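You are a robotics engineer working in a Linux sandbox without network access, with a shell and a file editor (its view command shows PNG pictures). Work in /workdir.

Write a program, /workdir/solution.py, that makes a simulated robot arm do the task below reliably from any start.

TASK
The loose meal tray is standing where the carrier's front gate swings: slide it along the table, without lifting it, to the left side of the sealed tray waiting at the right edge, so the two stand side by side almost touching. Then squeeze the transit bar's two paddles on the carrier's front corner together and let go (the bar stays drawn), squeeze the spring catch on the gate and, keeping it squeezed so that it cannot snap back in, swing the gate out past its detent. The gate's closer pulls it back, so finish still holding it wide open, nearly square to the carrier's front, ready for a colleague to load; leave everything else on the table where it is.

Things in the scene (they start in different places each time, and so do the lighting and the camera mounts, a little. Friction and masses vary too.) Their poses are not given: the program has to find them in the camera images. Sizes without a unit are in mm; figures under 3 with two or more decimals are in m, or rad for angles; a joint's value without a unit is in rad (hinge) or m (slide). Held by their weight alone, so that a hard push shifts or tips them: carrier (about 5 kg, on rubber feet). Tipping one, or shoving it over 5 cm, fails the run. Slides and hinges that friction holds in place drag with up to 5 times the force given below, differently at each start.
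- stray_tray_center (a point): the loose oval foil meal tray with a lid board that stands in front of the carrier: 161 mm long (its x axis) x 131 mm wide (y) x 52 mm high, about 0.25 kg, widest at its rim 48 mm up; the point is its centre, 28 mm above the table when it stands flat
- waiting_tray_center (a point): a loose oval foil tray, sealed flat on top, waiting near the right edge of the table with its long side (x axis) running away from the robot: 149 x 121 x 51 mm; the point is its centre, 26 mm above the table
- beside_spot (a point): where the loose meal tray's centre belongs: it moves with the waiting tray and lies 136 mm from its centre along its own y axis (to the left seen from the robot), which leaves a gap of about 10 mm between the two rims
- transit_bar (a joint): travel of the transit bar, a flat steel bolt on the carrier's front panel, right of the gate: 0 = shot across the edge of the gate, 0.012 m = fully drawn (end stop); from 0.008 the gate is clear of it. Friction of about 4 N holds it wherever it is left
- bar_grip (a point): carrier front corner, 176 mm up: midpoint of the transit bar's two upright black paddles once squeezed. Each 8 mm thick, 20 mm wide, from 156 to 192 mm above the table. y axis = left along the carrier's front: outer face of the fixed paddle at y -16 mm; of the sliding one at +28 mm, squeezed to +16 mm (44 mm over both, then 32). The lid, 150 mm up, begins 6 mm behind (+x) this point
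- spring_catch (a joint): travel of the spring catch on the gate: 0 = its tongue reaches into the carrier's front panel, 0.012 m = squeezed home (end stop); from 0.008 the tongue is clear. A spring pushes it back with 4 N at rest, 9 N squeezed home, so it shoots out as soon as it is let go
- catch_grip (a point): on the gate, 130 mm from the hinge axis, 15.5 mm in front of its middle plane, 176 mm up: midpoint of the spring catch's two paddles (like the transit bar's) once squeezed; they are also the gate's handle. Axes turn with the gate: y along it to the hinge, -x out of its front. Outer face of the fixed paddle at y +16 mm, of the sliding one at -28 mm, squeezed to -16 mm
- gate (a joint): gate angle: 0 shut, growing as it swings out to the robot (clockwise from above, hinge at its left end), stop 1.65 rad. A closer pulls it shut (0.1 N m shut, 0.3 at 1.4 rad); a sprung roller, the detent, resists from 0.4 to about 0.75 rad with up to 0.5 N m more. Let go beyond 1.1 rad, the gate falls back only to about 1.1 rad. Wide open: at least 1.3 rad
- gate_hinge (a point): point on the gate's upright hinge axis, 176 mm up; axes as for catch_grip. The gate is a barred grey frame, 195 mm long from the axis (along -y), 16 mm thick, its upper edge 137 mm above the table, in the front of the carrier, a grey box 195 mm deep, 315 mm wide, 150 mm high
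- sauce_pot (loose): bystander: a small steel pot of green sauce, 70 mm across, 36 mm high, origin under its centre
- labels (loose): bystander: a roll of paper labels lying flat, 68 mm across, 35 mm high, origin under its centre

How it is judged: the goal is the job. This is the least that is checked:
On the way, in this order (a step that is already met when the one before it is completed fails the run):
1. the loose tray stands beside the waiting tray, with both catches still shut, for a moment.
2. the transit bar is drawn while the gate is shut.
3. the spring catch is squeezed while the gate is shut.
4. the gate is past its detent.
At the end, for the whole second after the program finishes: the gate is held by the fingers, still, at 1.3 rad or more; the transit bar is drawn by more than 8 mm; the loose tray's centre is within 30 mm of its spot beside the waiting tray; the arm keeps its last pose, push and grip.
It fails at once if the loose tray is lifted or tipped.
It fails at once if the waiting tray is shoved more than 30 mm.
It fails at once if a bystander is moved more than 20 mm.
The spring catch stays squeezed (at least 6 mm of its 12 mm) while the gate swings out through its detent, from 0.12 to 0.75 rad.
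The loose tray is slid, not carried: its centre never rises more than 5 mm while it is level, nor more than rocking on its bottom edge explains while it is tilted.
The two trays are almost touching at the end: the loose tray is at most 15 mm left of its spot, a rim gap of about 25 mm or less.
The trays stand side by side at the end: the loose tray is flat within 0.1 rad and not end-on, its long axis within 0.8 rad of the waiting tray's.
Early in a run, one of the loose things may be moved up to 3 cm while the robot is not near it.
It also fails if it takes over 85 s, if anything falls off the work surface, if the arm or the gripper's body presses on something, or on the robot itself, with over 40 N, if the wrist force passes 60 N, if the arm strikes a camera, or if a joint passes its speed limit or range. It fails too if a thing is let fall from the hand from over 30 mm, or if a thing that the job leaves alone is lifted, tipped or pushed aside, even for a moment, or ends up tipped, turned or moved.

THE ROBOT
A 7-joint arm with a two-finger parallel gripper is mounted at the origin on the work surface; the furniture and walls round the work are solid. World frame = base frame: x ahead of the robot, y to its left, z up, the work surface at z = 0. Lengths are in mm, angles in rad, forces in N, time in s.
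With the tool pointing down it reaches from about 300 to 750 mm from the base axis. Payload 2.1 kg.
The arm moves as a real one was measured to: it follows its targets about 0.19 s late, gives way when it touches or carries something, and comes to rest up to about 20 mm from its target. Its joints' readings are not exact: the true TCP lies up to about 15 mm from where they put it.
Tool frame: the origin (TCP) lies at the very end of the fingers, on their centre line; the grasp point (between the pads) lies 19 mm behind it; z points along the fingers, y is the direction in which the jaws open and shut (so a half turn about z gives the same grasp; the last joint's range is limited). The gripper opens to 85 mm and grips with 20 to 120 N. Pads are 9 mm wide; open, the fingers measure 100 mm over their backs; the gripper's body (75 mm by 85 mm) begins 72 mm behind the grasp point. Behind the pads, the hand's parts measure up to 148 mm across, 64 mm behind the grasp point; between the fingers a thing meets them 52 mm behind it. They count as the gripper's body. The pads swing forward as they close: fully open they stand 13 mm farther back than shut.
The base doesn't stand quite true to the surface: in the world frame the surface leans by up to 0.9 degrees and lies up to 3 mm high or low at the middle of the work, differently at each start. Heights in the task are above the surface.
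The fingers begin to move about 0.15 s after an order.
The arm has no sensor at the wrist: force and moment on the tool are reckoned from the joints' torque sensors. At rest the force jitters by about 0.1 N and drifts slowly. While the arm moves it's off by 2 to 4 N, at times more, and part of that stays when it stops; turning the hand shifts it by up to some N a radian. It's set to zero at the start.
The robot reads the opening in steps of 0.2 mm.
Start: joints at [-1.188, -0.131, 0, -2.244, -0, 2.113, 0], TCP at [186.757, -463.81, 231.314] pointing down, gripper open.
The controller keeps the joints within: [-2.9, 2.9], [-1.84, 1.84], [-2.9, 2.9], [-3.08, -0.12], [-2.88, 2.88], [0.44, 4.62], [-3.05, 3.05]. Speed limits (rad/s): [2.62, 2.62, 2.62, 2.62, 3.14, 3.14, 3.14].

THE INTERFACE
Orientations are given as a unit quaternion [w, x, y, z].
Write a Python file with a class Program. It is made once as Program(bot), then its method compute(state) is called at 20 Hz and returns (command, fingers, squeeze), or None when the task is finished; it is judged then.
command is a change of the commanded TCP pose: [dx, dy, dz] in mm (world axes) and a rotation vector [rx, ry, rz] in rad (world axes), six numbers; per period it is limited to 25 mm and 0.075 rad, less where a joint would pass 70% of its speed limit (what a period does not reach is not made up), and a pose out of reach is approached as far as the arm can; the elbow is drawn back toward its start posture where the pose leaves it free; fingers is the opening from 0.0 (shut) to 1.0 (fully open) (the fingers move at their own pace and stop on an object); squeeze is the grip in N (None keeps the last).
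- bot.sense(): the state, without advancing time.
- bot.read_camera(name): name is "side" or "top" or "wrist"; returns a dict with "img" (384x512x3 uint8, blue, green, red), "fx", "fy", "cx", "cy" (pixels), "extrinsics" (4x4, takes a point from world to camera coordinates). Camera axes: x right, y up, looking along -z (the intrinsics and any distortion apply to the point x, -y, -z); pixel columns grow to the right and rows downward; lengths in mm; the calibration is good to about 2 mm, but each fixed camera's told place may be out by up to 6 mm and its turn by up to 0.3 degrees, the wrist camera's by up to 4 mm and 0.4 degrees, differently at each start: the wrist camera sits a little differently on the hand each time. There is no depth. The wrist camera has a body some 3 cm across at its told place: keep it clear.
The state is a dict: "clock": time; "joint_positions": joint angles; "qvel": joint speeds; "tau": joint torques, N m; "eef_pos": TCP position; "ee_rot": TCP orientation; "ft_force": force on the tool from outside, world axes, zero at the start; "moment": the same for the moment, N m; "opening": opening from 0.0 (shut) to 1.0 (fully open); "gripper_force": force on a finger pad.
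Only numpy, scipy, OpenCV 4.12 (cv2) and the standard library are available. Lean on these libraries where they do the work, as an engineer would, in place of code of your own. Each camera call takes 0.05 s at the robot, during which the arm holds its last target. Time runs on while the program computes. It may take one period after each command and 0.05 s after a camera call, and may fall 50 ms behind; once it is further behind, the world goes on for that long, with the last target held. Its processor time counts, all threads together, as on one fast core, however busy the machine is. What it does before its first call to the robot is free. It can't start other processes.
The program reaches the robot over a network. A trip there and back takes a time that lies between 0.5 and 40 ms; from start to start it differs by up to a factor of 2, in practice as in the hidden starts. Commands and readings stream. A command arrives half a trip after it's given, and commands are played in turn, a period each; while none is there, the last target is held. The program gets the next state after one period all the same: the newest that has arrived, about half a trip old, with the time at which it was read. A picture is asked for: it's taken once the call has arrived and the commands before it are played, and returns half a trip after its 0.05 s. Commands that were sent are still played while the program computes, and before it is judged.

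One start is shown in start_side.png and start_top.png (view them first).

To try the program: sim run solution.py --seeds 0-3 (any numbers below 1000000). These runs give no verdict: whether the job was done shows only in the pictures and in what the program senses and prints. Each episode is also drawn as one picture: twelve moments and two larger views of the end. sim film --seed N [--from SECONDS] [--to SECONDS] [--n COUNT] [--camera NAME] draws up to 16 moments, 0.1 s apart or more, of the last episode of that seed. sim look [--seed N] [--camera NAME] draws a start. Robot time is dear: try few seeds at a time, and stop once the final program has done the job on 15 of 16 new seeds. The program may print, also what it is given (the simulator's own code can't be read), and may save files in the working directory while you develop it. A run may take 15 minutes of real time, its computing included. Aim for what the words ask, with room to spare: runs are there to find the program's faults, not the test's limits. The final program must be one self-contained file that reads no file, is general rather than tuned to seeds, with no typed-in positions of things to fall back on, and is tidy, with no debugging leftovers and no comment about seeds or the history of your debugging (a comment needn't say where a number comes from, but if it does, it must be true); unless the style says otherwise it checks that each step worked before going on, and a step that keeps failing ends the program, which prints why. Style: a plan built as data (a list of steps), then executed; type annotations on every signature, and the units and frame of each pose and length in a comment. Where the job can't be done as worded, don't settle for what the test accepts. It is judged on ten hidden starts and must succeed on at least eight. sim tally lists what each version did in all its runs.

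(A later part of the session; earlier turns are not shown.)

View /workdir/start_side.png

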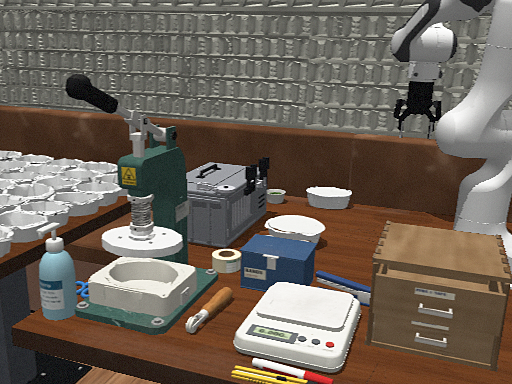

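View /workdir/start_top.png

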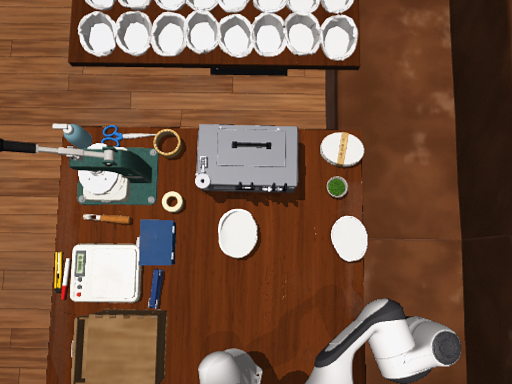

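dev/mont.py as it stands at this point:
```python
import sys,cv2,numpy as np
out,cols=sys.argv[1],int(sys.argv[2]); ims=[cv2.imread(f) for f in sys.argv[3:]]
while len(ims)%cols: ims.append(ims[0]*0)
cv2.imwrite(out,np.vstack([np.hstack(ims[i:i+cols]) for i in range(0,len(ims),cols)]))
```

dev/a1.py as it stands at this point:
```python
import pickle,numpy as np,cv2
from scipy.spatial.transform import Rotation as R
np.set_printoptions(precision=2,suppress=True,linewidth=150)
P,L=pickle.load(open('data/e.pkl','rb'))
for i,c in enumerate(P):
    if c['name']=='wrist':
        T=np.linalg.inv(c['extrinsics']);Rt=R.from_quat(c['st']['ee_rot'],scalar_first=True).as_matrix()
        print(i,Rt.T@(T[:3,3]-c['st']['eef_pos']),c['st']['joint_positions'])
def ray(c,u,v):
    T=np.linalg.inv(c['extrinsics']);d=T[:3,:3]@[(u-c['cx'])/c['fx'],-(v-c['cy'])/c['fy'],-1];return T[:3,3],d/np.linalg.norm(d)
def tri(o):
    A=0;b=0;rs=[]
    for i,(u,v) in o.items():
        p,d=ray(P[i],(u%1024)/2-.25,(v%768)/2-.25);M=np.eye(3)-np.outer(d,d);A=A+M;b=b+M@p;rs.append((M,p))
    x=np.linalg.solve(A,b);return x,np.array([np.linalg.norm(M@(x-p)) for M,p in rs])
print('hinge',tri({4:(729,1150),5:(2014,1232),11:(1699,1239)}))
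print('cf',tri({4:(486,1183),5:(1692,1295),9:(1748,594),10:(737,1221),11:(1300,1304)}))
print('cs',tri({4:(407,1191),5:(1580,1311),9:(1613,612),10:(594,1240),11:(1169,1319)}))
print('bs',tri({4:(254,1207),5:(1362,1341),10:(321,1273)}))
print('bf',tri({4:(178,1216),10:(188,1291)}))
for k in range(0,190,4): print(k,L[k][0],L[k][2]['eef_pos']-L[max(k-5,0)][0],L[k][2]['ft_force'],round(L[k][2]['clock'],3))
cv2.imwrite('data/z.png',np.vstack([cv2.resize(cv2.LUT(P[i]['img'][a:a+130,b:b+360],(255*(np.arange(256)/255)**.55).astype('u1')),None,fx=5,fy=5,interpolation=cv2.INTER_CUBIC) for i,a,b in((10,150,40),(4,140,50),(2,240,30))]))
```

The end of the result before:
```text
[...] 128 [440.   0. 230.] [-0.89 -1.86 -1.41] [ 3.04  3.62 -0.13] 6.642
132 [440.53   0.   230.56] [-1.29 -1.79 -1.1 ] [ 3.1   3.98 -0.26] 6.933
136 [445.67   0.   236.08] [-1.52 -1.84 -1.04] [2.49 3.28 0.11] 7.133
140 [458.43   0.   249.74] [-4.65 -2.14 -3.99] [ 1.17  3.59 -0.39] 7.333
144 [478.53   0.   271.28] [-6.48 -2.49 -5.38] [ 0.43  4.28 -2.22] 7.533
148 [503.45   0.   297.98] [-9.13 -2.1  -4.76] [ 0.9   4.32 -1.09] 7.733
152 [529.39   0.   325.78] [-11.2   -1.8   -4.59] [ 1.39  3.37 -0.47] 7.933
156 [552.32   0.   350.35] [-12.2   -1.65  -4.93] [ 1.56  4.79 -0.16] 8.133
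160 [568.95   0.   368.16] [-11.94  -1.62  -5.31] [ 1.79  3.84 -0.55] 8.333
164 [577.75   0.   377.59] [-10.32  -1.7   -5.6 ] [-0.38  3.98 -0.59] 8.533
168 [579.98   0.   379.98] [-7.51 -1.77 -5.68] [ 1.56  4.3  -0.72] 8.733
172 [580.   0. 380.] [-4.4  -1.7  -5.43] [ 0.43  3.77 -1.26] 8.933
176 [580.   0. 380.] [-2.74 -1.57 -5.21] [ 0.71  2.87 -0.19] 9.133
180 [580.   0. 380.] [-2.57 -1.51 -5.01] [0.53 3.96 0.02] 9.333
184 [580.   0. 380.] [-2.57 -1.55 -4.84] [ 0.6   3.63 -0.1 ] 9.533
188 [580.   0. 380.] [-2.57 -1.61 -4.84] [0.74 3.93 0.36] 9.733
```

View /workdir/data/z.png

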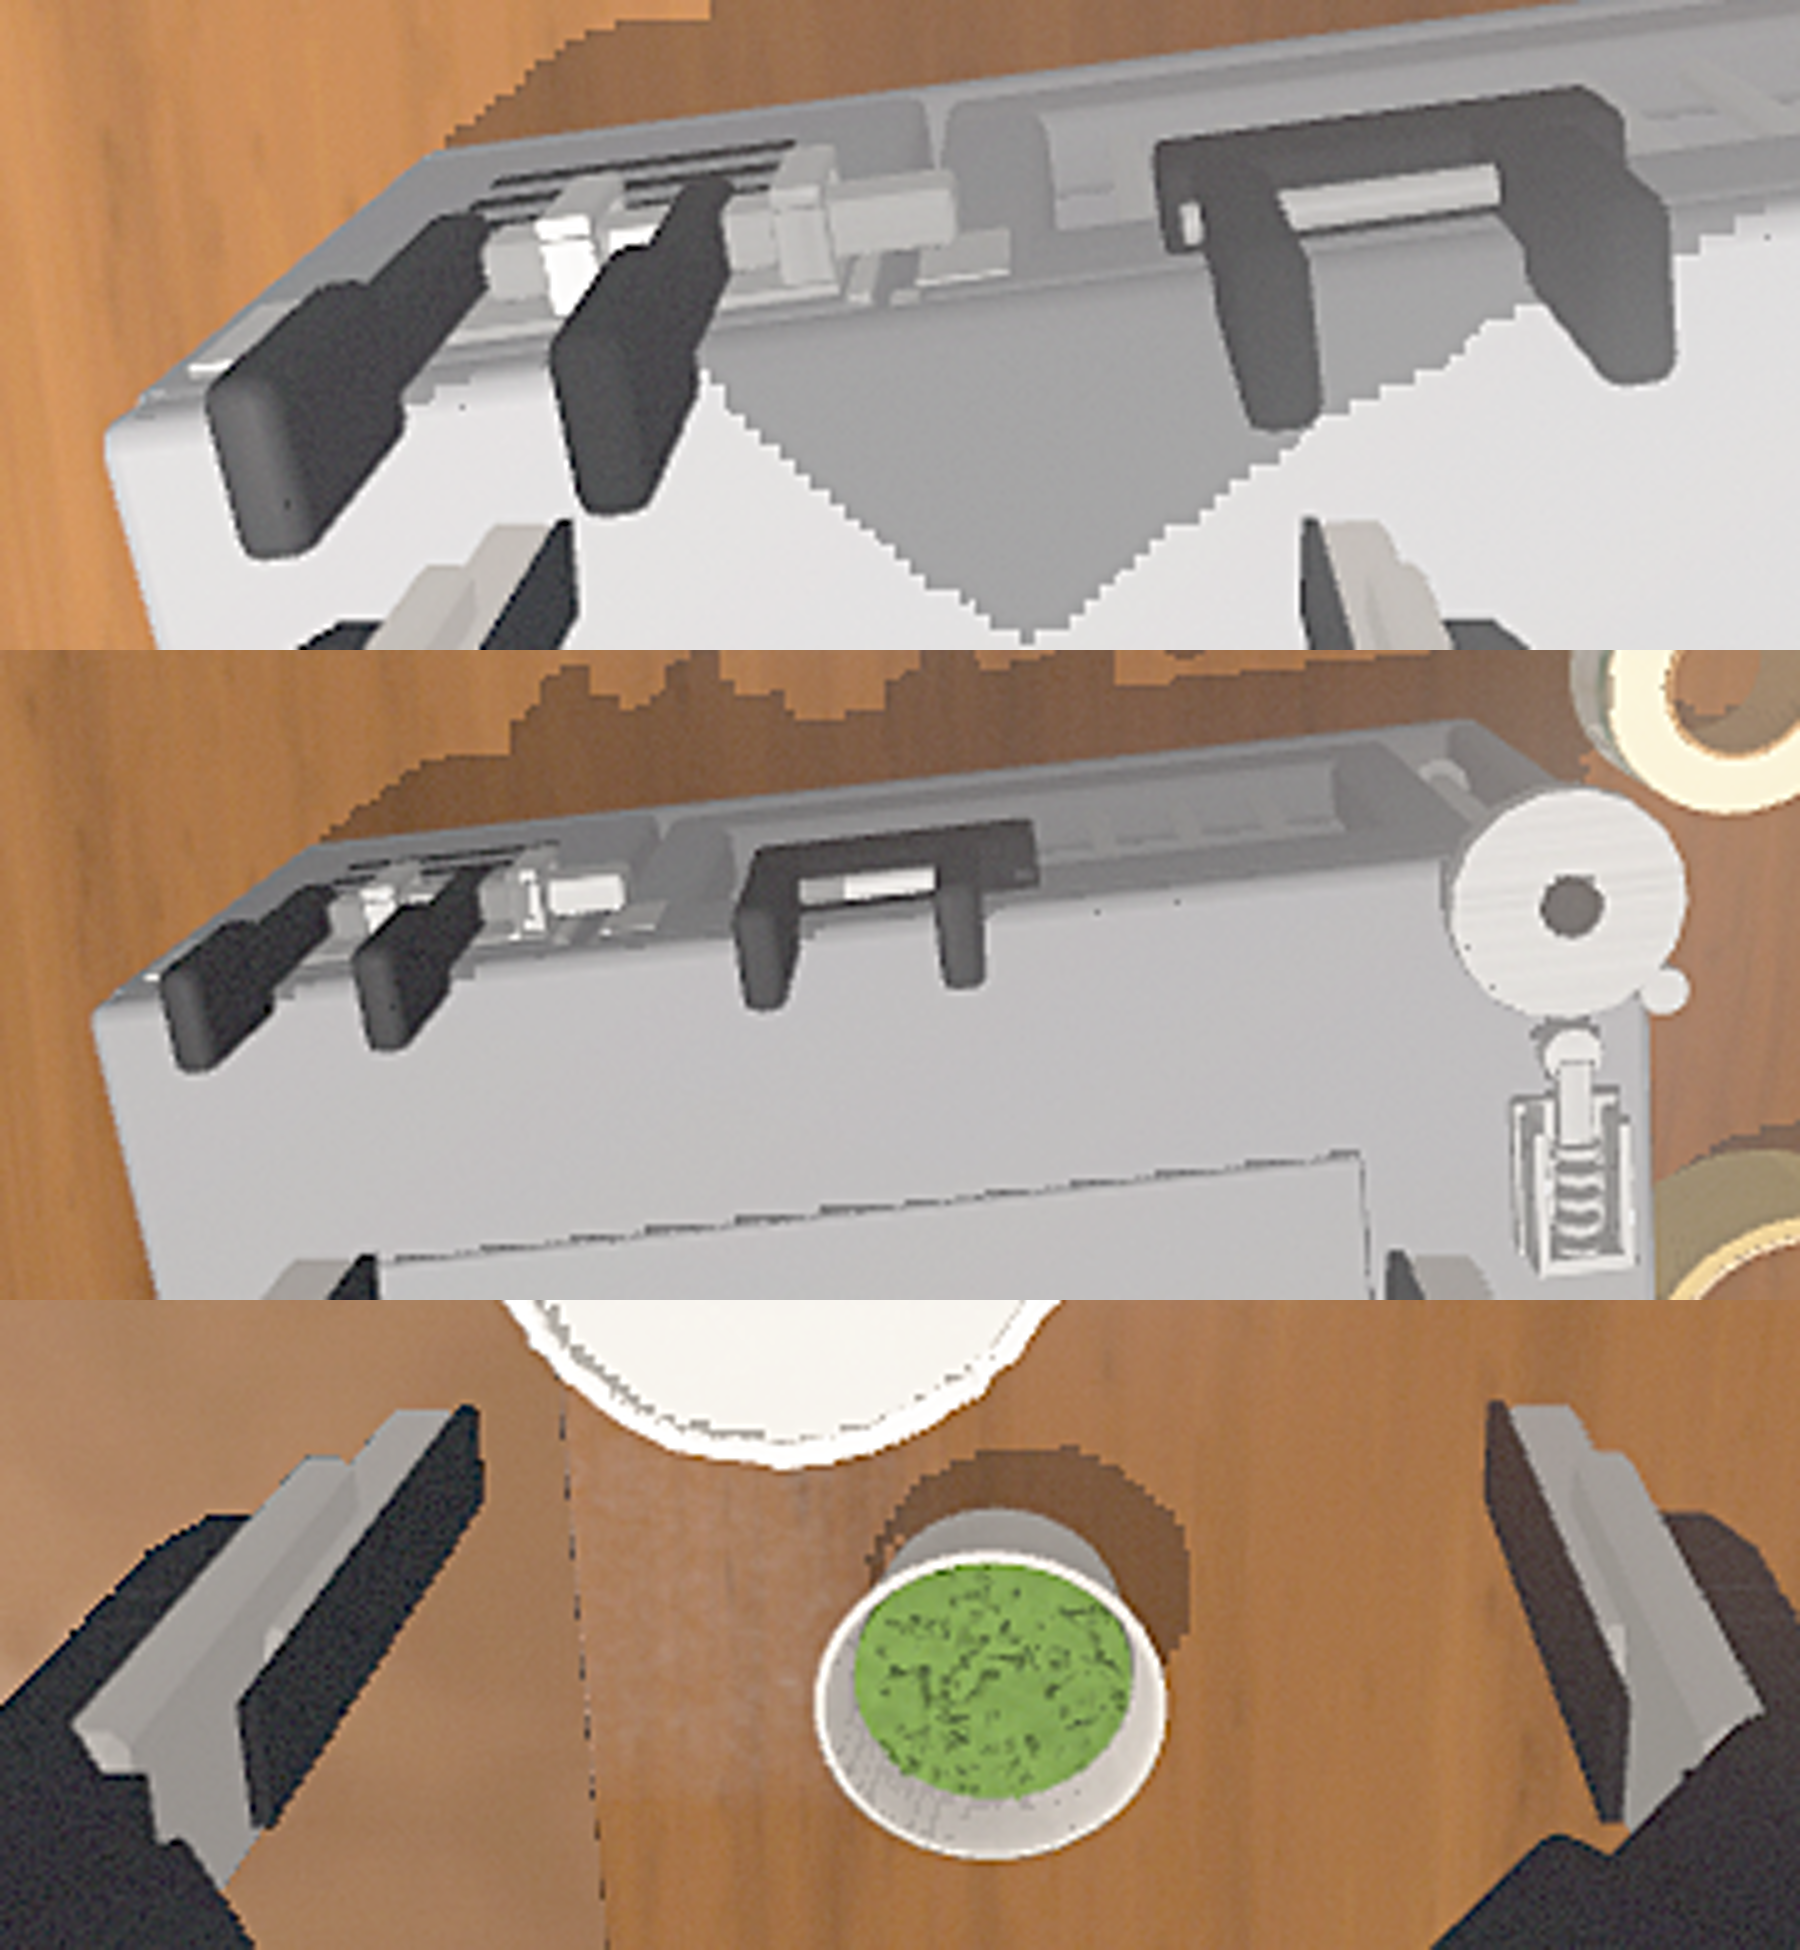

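```bash
cd /workdir; cat > dev/vis.py <<'E'
from __future__ import annotations
from dataclasses import dataclass, replace
from itertools import product
from typing import Any, Callable, Iterator, Sequence
import cv2, numpy as np
from scipy.ndimage import map_coordinates
from scipy.optimize import least_squares
from scipy.spatial.transform import Rotation
Array=np.ndarray
class StepFailed(Exception): pass
@dataclass(frozen=True)
class Pose:
    pos: Array
    rot: Rotation
    def apply(self, points): return self.rot.apply(points)+self.pos
def upright(pos,yaw): return Pose(np.array(pos,float),Rotation.from_euler('z',yaw))
class View:
    def __init__(self, shot, shift=np.zeros(3)):
        self.image=shot['img']; T=np.linalg.inv(shot['extrinsics'])
        self.eye=T[:3,3]+shift
        K=np.array([[shot['fx'],0,shot['cx']],[0,shot['fy'],shot['cy']],[0,0,1]])
        self.matrix=K@np.diag([1,-1,-1])@T[:3,:3].T
    def project(self,p):
        h=(p-self.eye)@self.matrix.T; return h[...,:2]/h[...,2:]
    def on_plane(self,px,z):
        r=np.c_[px,np.ones(len(px))]@np.linalg.inv(self.matrix).T
        return self.eye+r*((z-self.eye[2])/r[:,2:])
def box(c,size,r=0.):
    d=np.array([v for v in product((-1,-.4,0,.4,1),repeat=3) if max(map(abs,v))==1]); d=d/np.linalg.norm(d,axis=1,keepdims=True)
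    return np.vstack([np.array(c)+np.array(s)*(np.array(size)/2-r)+r*d[(d*s>=0).all(1)] for s in product((-1,1),repeat=3)])
def outline(view,solids,pose):
    P=[];N=[]
    for s in solids:
        px=view.project(pose.apply(s)); h=cv2.convexHull(px.astype('f4'),returnPoints=False).ravel(); h=np.r_[h,h[0]]
        e=np.diff(px[h],axis=0); l=np.linalg.norm(e,axis=1); arc=np.r_[0,np.cumsum(l)]
        t=np.arange(.5,arc[-1],2.); k=np.searchsorted(arc,t)-1
        P.append(np.c_[tuple(np.interp(t,arc,c) for c in s[h].T)]); N.append(e[k][:,::-1]*[1,-1]/l[k,None])
    return np.vstack(P),np.vstack(N)
def edges(view,px,n,reach):
    g=view.image.max(2).astype('f4')
    t=np.arange(-reach-1,reach+1.01,.25)
    q=px[:,None]+n[:,None]*t[None,:,None]
    v=map_coordinates(g,[q[...,1],q[...,0]],order=1,mode='nearest')
    i,o=v[:,:-8],v[:,8:]
    s=np.where((o+5>1.35*(i+5)),o-i,0)
    k=s.argmax(1); ok=(s.max(1)>0)&(k>0)&(k<s.shape[1]-1)
    w=np.clip(o-i-.5*s.max(1,keepdims=True),0,None)*(abs(np.arange(s.shape[1])-k[:,None])<=6)+1e-9
    off=(w*t[4:-4]).sum(1)/w.sum(1)
    return px+n*off[:,None],ok
def fit(view,make,x0,reaches=(6,4,2.5,2.5),prior=None):
    x=np.array(x0,float)
    for r in reaches:
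        solids,pose=make(x); P,N=outline(view,solids,pose); E,ok=edges(view,view.project(pose.apply(P)),N,r)
        f=lambda x:((view.project(make(x)[1].apply(P[ok]))-E[ok])*N[ok]).sum(1)
        s=least_squares(f,x,loss='cauchy',f_scale=r/5,x_scale='jac'); x=s.x
    return x,(abs(s.fun)<1).sum()/len(P),np.sum(np.minimum(s.fun**2,1))/len(P)+1-ok.mean(),view.project(make(x)[1].apply(P)),np.median(s.fun)
def draw(view,px,k=4):
    im=cv2.resize(cv2.LUT(view.image,(255*(np.arange(256)/255)**.6).astype('u1')),None,fx=k,fy=k,interpolation=cv2.INTER_CUBIC)
    for p in px: cv2.circle(im,tuple(int(v) for v in np.round((p+.5)*k-.5)),1,(0,0,255),-1)
    return im
E
cat > dev/a2.py <<'E'
from vis import *
import pickle
from scipy.optimize import minimize
np.set_printoptions(precision=3,suppress=True,linewidth=150)
P,L=pickle.load(open('data/e.pkl','rb'))
for Lp,th in product((36,37.5,39),(1,1.5,2)):
  for i in (2,4):
    c=P[i];v=View(c);Rt=Rotation.from_quat(c['st']['ee_rot'],scalar_first=True)
    pads=[box((0,s*(42.5+th/2),-13-Lp/2),(9,th,Lp)) for s in(-1,1)]
    x,q,e,px,m=fit(v,lambda x:(pads,Pose(c['st']['eef_pos']+Rt.apply(x),Rt)),[0,0,0],(10,6,4,2.5,2.5));print(Lp,th,i,x,q,e,m)
    if (Lp,th,i)==(37.5,1,2): a=draw(v,px)[960:]
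def car(g):
    bx,by,r,hz,hr=g; an=np.linspace(0,2*np.pi,24,endpoint=False)
    return [box((x,y,174),(20,8,36),r) for x,y in((-15.5,-118),(-15.5,-154),(bx,by+24),(bx,by-12))]+[np.c_[hr*np.cos(an),hr*np.sin(an),an*0+hz]]
def run(g,pr=False):
    S=car(g);t=0;o=[]
    for i in (4,5,10,11):
        v=View(P[i]);x,q,e,px,m=fit(v,lambda x:(S,upright(x[:3],x[3])),[606,120,3,.11]);t+=e;o.append((v,px))
        if pr:print(i,x,q,e,m)
    return o if pr else t
g=np.array([-15.5,-248,2.5,160,6.5])
o=run(g,True)
for it in range(2):
  for j,d in ((1,1),(0,.5),(2,.4),(3,1.5),(4,.2)):
    c=[run(g+np.eye(5)[j]*d*k) for k in range(-3,4)]; g[j]+=d*(np.argmin(c)-3); print(j,np.array(c),g)
o=run(g,True)
cv2.imwrite('data/z.png',np.vstack([a,draw(*o[0])[600:1000],draw(*o[2])[620:1100]]))
E
python3 dev/a2.py
```

View /workdir/data/z.png

```text
36 1 2 [ 1.569  3.48  -2.646] 0.8301886792452831 0.31477626089955413 -0.37656586094618316
36 1 4 [ 1.589  3.473 -2.613] 0.8364779874213837 0.3059740538660376 -0.3709701668388795
36 1.5 2 [ 2.01   3.511 -2.367] 0.84472049689441 0.218209397614742 0.15843793679866036
36 1.5 4 [ 1.991  3.509 -2.489] 0.8385093167701864 0.20852105772758023 0.1368866841686127
36 2 2 [ 2.718  3.615 -2.035] 0.5950920245398773 0.542023292161804 0.42379271259123524
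36 2 4 [ 2.722  3.617 -2.165] 0.6 0.557292477640783 0.36739830455500927
37.5 1 2 [ 1.564  3.475 -2.433] 0.8242424242424242 0.30691297919727634 -0.32743556614640856
37.5 1 4 [ 1.567  3.471 -2.603] 0.8242424242424242 0.3080382369529585 -0.3542744633050511
37.5 1.5 2 [ 2.002  3.498 -1.486] 0.754601226993865 0.3015372308780879 0.1620407535581322
37.5 1.5 4 [ 1.991  3.505 -2.444] 0.8383233532934131 0.2085780704135184 0.14880099040953393
37.5 2 2 [ 2.743  3.618 -2.188] 0.6058823529411764 0.5343558481417521 0.3757992013895901
37.5 2 4 [ 2.722  3.62  -2.279] 0.6140350877192983 0.53677348431159 0.38591756768776575
39 1 2 [ 1.563  3.468 -2.676] 0.847953216374269 0.3061598244307504 -0.33395498803782553
39 1 4 [ 1.583  3.473 -2.682] 0.8421052631578947 0.3040822890463558 -0.3451449462821721
39 1.5 2 [ 1.999  3.508 -2.485] 0.8448275862068966 0.21421743473490662 0.14885607774394827
39 1.5 4 [ 1.99   3.507 -2.424] 0.8448275862068966 0.19602376699856405 0.12604095276039085
39 2 2 [ 2.756  3.637 -2.371] 0.5480225988700564 0.5519044980856682 0.3534634531399346
39 2 4 [ 2.751  3.624 -2.261] 0.559322033898305 0.5589813513568035 0.35791917428969733
4 [606.746 116.078   4.194   0.121] 0.7696629213483146 0.36174311214101784 0.040098741840143184
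5 [604.71  118.614   4.5     0.127] 0.6230769230769231 0.5015175870052994 0.08630254005878839
10 [603.608 120.353   3.542   0.128] 0.6198083067092651 0.5001047902863451 -0.1899991023035327
11 [603.572 120.725   8.527   0.119] 0.38636363636363635 0.6679712841443808 0.11600867257059269
1 [2.512 2.346 2.208 2.031 1.948 2.09  2.501] [ -15.5 -247.     2.5  160.     6.5]
0 [2.041 1.997 1.962 1.948 1.955 1.988 2.035] [ -15.5 -247.     2.5  160.     6.5]
2 [2.376 2.219 2.021 1.948 1.977 2.088 2.219] [ -15.5 -247.     2.5  160.     6.5]
3 [2.1   2.09  2.051 1.948 1.932 1.981 2.025] [ -15.5 -247.     2.5  161.5    6.5]
4 [1.985 1.945 1.931 1.932 1.963 2.002 2.031] [ -15.5 -247.     2.5  161.5    6.3]
1 [2.334 2.166 1.936 1.931 2.098 2.525 2.546] [ -15.5 -247.     2.5  161.5    6.3]
0 [2.012 1.96  1.933 1.931 1.95  1.991 2.043] [ -15.5 -247.     2.5  161.5    6.3]
2 [2.34  2.142 1.983 1.931 1.991 2.131 2.277] [ -15.5 -247.     2.5  161.5    6.3]
3 [2.076 2.034 1.949 1.931 1.971 2.006 2.073] [ -15.5 -247.     2.5  161.5    6.3]
4 [2.023 1.985 1.945 1.931 1.932 1.963 2.002] [ -15.5 -247.     2.5  161.5    6.3]
4 [606.014 115.992   6.166   0.121] 0.8022598870056498 0.2925869707174966 0.027845644789962883
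5 [604.086 118.194   5.461   0.127] 0.6603053435114504 0.4583229567936338 -0.09854077777278757
10 [602.717 119.897   5.341   0.13 ] 0.6210191082802548 0.5175841962889178 -0.16854326213714182
11 [603.252 120.491   8.025   0.123] 0.3914285714285714 0.6625343691341623 0.04059137460256352
```

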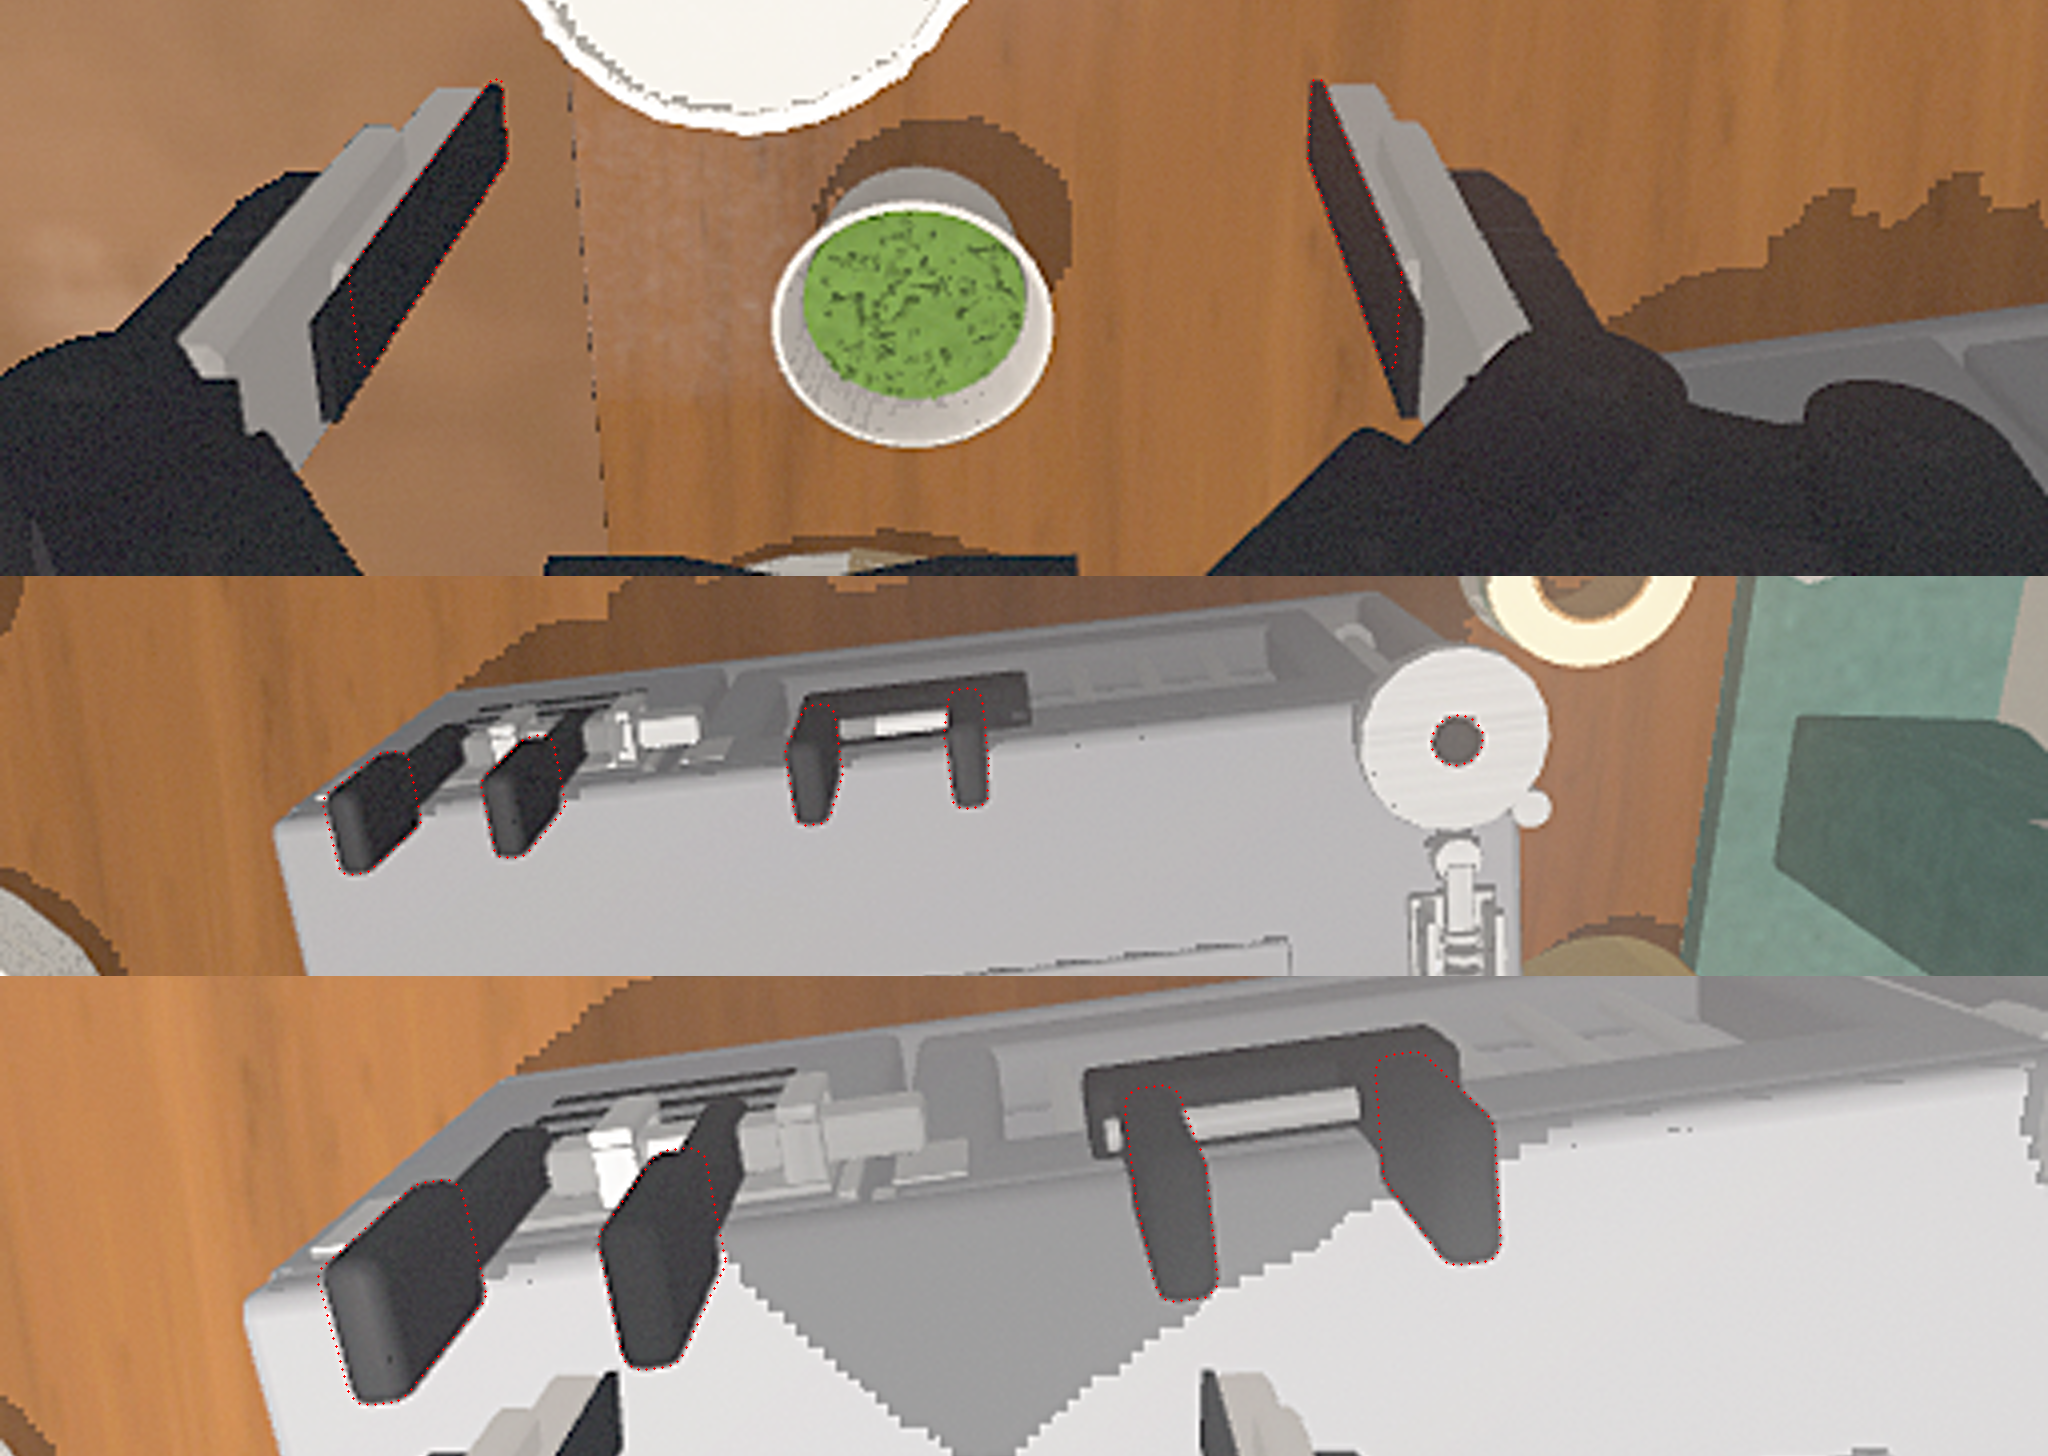

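```bash
cd /workdir; cat > dev/a3.py <<'E'
from vis import *
import pickle
np.set_printoptions(precision=3,suppress=True,linewidth=150)
P,L=pickle.load(open('data/e.pkl','rb'))
def und(c,k):
    c=dict(c);K=np.array([[c['fx'],0,c['cx']],[0,c['fy'],c['cy']],[0,0,1]]);c['img']=cv2.undistort(c['img'],K,np.array([k,0,0,0]));return c
def car(g):
    bx,by,r,hz,hr=g; an=np.linspace(0,2*np.pi,24,endpoint=False)
    return [box((x,y,174),(20,8,36),r) for x,y in((-15.5,-118),(-15.5,-154),(bx,by+24),(bx,by-12))]+[np.c_[hr*np.cos(an),hr*np.sin(an),an*0+hz]]
for k in (0.03,0,-.03,-.06,-.09,-.12):
  print(k,end=' ')
  for by in (-246,-247,-248,-249):
    S=car([-15.5,by,2.5,161,6.3]);r=[fit(View(und(P[i],k)),lambda x:(S,upright(x[:3],x[3])),[605,119,5,.12]) for i in (4,5,10,11)]
    print(by,round(sum(a[2] for a in r),3),np.array([a[0][2] for a in r]).round(1),end=' | ')
  print()
for Lp,w in product((43,44,45,46,47),(9,10)):
    c=P[2];v=View(c);Rt=Rotation.from_quat(c['st']['ee_rot'],scalar_first=True);th=1.3
    pads=[box((0,s*(42.5+th/2),-13-Lp/2),(w,th,Lp)) for s in(-1,1)]
    x,q,e,px,m=fit(v,lambda x:(pads,Pose(c['st']['eef_pos']+Rt.apply(x),Rt)),[0,0,0],(10,6,4,2.5,2.5));print(Lp,w,x,q,e,m)
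ims=[]
for i in (0,2,3,8):
    v=View(P[i]);h=cv2.cvtColor(v.image,cv2.COLOR_BGR2HSV);m=((h[...,1]<80)&(h[...,2]>60)).astype('u1')
    ims.append(np.hstack([h[...,1],v.image[...,0],m*255]))
    for c in cv2.findContours(cv2.morphologyEx(m,cv2.MORPH_OPEN,np.ones((3,3))),cv2.RETR_EXTERNAL,cv2.CHAIN_APPROX_NONE)[0]:
        if cv2.contourArea(c)>600:
            w=v.on_plane(c[:,0],49)[:,:2].astype('f4');e=cv2.fitEllipse(w);w2=v.on_plane(c[:,0],150)[:,:2].astype('f4');print(i,np.r_[e].round(1),np.r_[cv2.minAreaRect(w)].round(1),np.r_[cv2.minAreaRect(w2)].round(1))
cv2.imwrite('data/z.png',np.vstack(ims))
E
python3 dev/a3.py; for s in 4 5 6 7 8 9 10 11 12 13 14 15; do sim look --seed $s --camera top; done | awk '{print $2}' | xargs python3 dev/mont.py data/m1.png 4
```

View /workdir/data/z.png

View /workdir/data/m1.png

```text
0.03 -246 2.15 [6.5 7.7 6.4 7. ] | -247 2.046 [5.5 5.2 4.9 7. ] | -248 2.081 [3.  2.4 3.1 7. ] | -249 2.189 [-0.4  1.1  0.9  7. ] | 
0 -246 2.105 [7.6 6.7 6.9 8.2] | -247 1.917 [6.4 5.7 5.3 8.2] | -248 1.951 [4.2 4.2 3.5 8.2] | -249 2.183 [1.2 2.7 1.7 8.2] | 
-0.03 -246 2.03 [9.3 8.6 7.4 9.5] | -247 1.889 [7.6 7.  5.9 9.5] | -248 1.943 [5.7 4.7 4.2 9.5] | -249 2.165 [3.1 1.9 2.8 9.5] | 
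-0.06 -246 2.111 [11.4  9.7  8.1 10.9] | -247 1.915 [ 9.2  7.3  6.6 10.9] | -248 1.958 [ 7.4  5.   5.1 10.9] | -249 2.202 [ 5.2  2.7  3.8 10.9] | 
-0.09 -246 2.084 [13.7 10.2  8.9  9.8] | -247 1.944 [10.9  8.1  7.5  9.8] | -248 1.992 [9.  5.9 6.1 9.8] | -249 2.232 [7.2 3.8 4.5 9.8] | 
-0.12 -246 2.144 [16.  10.7  9.7 10.5] | -247 2.056 [12.6  8.8  8.3 10.5] | -248 2.096 [10.2  6.8  7.  10.5] | -249 2.301 [ 8.9  4.6  5.6 10.5] | 
43 9 [ 1.794  3.482 -3.949] 0.9119170984455959 0.13825639635065845 -0.044373774304507604
43 10 [ 1.598  3.541 -3.864] 0.7411167512690355 0.41582126072530357 0.3964899710833434
44 9 [ 1.804  3.48  -2.94 ] 0.9948717948717949 0.06999486810321232 -0.0439747293291933
44 10 [ 1.659  3.547 -2.885] 0.78 0.36289321113612605 0.41625759699825887
45 9 [ 1.803  3.485 -2.029] 0.9746192893401016 0.06645099278693645 -0.012332044100763453
45 10 [ 1.588  3.546 -1.961] 0.7673267326732673 0.35802340609116423 0.4394024054315893
46 9 [ 1.809  3.475 -1.085] 0.92 0.11682117515074109 0.03076941113610169
46 10 [ 1.569  3.521 -0.989] 0.7121951219512195 0.4192341040083387 0.4987093354582166
47 9 [ 1.799  3.475 -0.049] 0.8960396039603961 0.14607040985262665 -0.002041428773096057
47 10 [ 1.532  3.52  -0.001] 0.6956521739130435 0.4444752171612426 0.48804107707600464
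0 [ 10.2  19.6 115.7 219.6 179.2] [ 17.   18.3 207.5 109.6  88.8] [ 40.8  13.  194.1 102.6  88.8]
0 [  78.  -484.   241.8  466.5   18.4] [  97.7 -451.6  261.8  514.3    7. ] [ 116.2 -426.5  244.9  481.1    7. ]
0 [312.8 424.4 219.1 261.9  10.3] [320.  426.4 209.5 227.6   1.4] [324.3 394.8 196.  212.9   1.4]
0 [439.1 -13.4 129.7 161.2  87.5] [438.8 -14.7 126.7 158.5  88.9] [435.3 -17.9 118.5 148.2  88.9]
0 [ 449.9 -370.8  116.9  148.9   94.4] [ 449.7 -370.8  117.1  149.5   87.9] [ 445.5 -350.9  109.6  139.9   87.9]
0 [590.4 453.8 118.  199.9 175.4] [589.3 448.5 181.5 112.   88.9] [576.1 415.5 169.8 104.8  88.9]
0 [739.8 572.7 112.8 271.9 167.8] [741.2 551.2 272.4 124.3  79.8] [718.2 511.5 254.8 116.2  79.8]
0 [708.4  20.  241.6 412.    8.8] [703.   19.6 226.4 342.9   7.8] [682.5  14.2 211.8 320.7   7.8]
0 [1133.2   66.9  170.2 1147.8    0.2] [1135.5   79.2  969.3  184.4   89.7] [1087.    70.   906.7  172.4   89.7]
2 [ 612.7 -118.7   51.1   88.4  172.2] [ 620.4 -124.3   51.8   91.7    7.8] [ 545.1 -183.5   36.8   65.1    7.8]
2 [ 590.6 -360.9   63.9   67.3   76.1] [ 598.9 -361.5   68.4   55.7   85.8] [ 529.9 -352.1   48.6   39.6   85.8]
2 [ 578.6 -504.8   42.8  110.8   54.9] [ 570.3 -507.4   40.9  118.5   62.3] [ 509.6 -455.7   29.1   84.2   62.3]
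2 [ 577.3 -232.7   28.2  104.7  111. ] [ 569.9 -232.9   95.3   31.1   16.7] [ 509.3 -260.6   67.7   22.1   16.7]
2 [ 462.9 -398.7  120.6  153.    93.4] [ 463.1 -398.9  151.3  122.2    8.5] [ 433.4 -378.6  107.5   86.8    8.5]
3 [580.3 249.   31.4  76.5  99.5] [582.1 246.5  71.2  32.4   9.8] [520.1 177.1  50.8  23.1   9.8]
3 [570.  185.5  61.5  83.1 137.1] [566.8 182.7  85.6  64.5  47.6] [509.2 131.5  61.1  46.   47.6]
3 [590.  -30.8 149.1 292.2   2.3] [593.9 -30.2 136.  329.9   0.5] [528.5 -20.4  97.  235.4   0.5]
3 [448.8 -53.  133.4 165.4  86.5] [448.4 -54.1 163.8 131.2   3.3] [424.6 -37.5 116.9  93.6   3.3]
8 [312.8 424.3 218.9 262.5  10.1] [320.  426.5 209.5 227.5   1.4] [324.3 394.9 196.  212.8   1.4]
8 [ 449.9 -370.8  116.9  148.9   94.4] [ 449.7 -370.8  117.1  149.5   87.9] [ 445.5 -350.9  109.6  139.9   87.9]
8 [590.4 454.  117.9 199.3 175.2] [591.2 449.2 113.5 176.9   0.6] [577.9 416.1 106.2 165.5   0.6]
8 [740.2 573.5 112.6 272.1 168. ] [741.2 551.2 272.4 124.3  79.8] [718.2 511.5 254.8 116.2  79.8]
8 [ 454.3   13.8  311.9 1019.2   89.9] [392.    1.6 870.9 349.7   3.1] [391.5  -2.5 814.6 327.1   3.1]
8 [1133.2   66.9  170.2 1148.8    0.2] [1135.5   79.2  969.3  184.4   89.7] [1087.    70.   906.7  172.4   89.7]
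```

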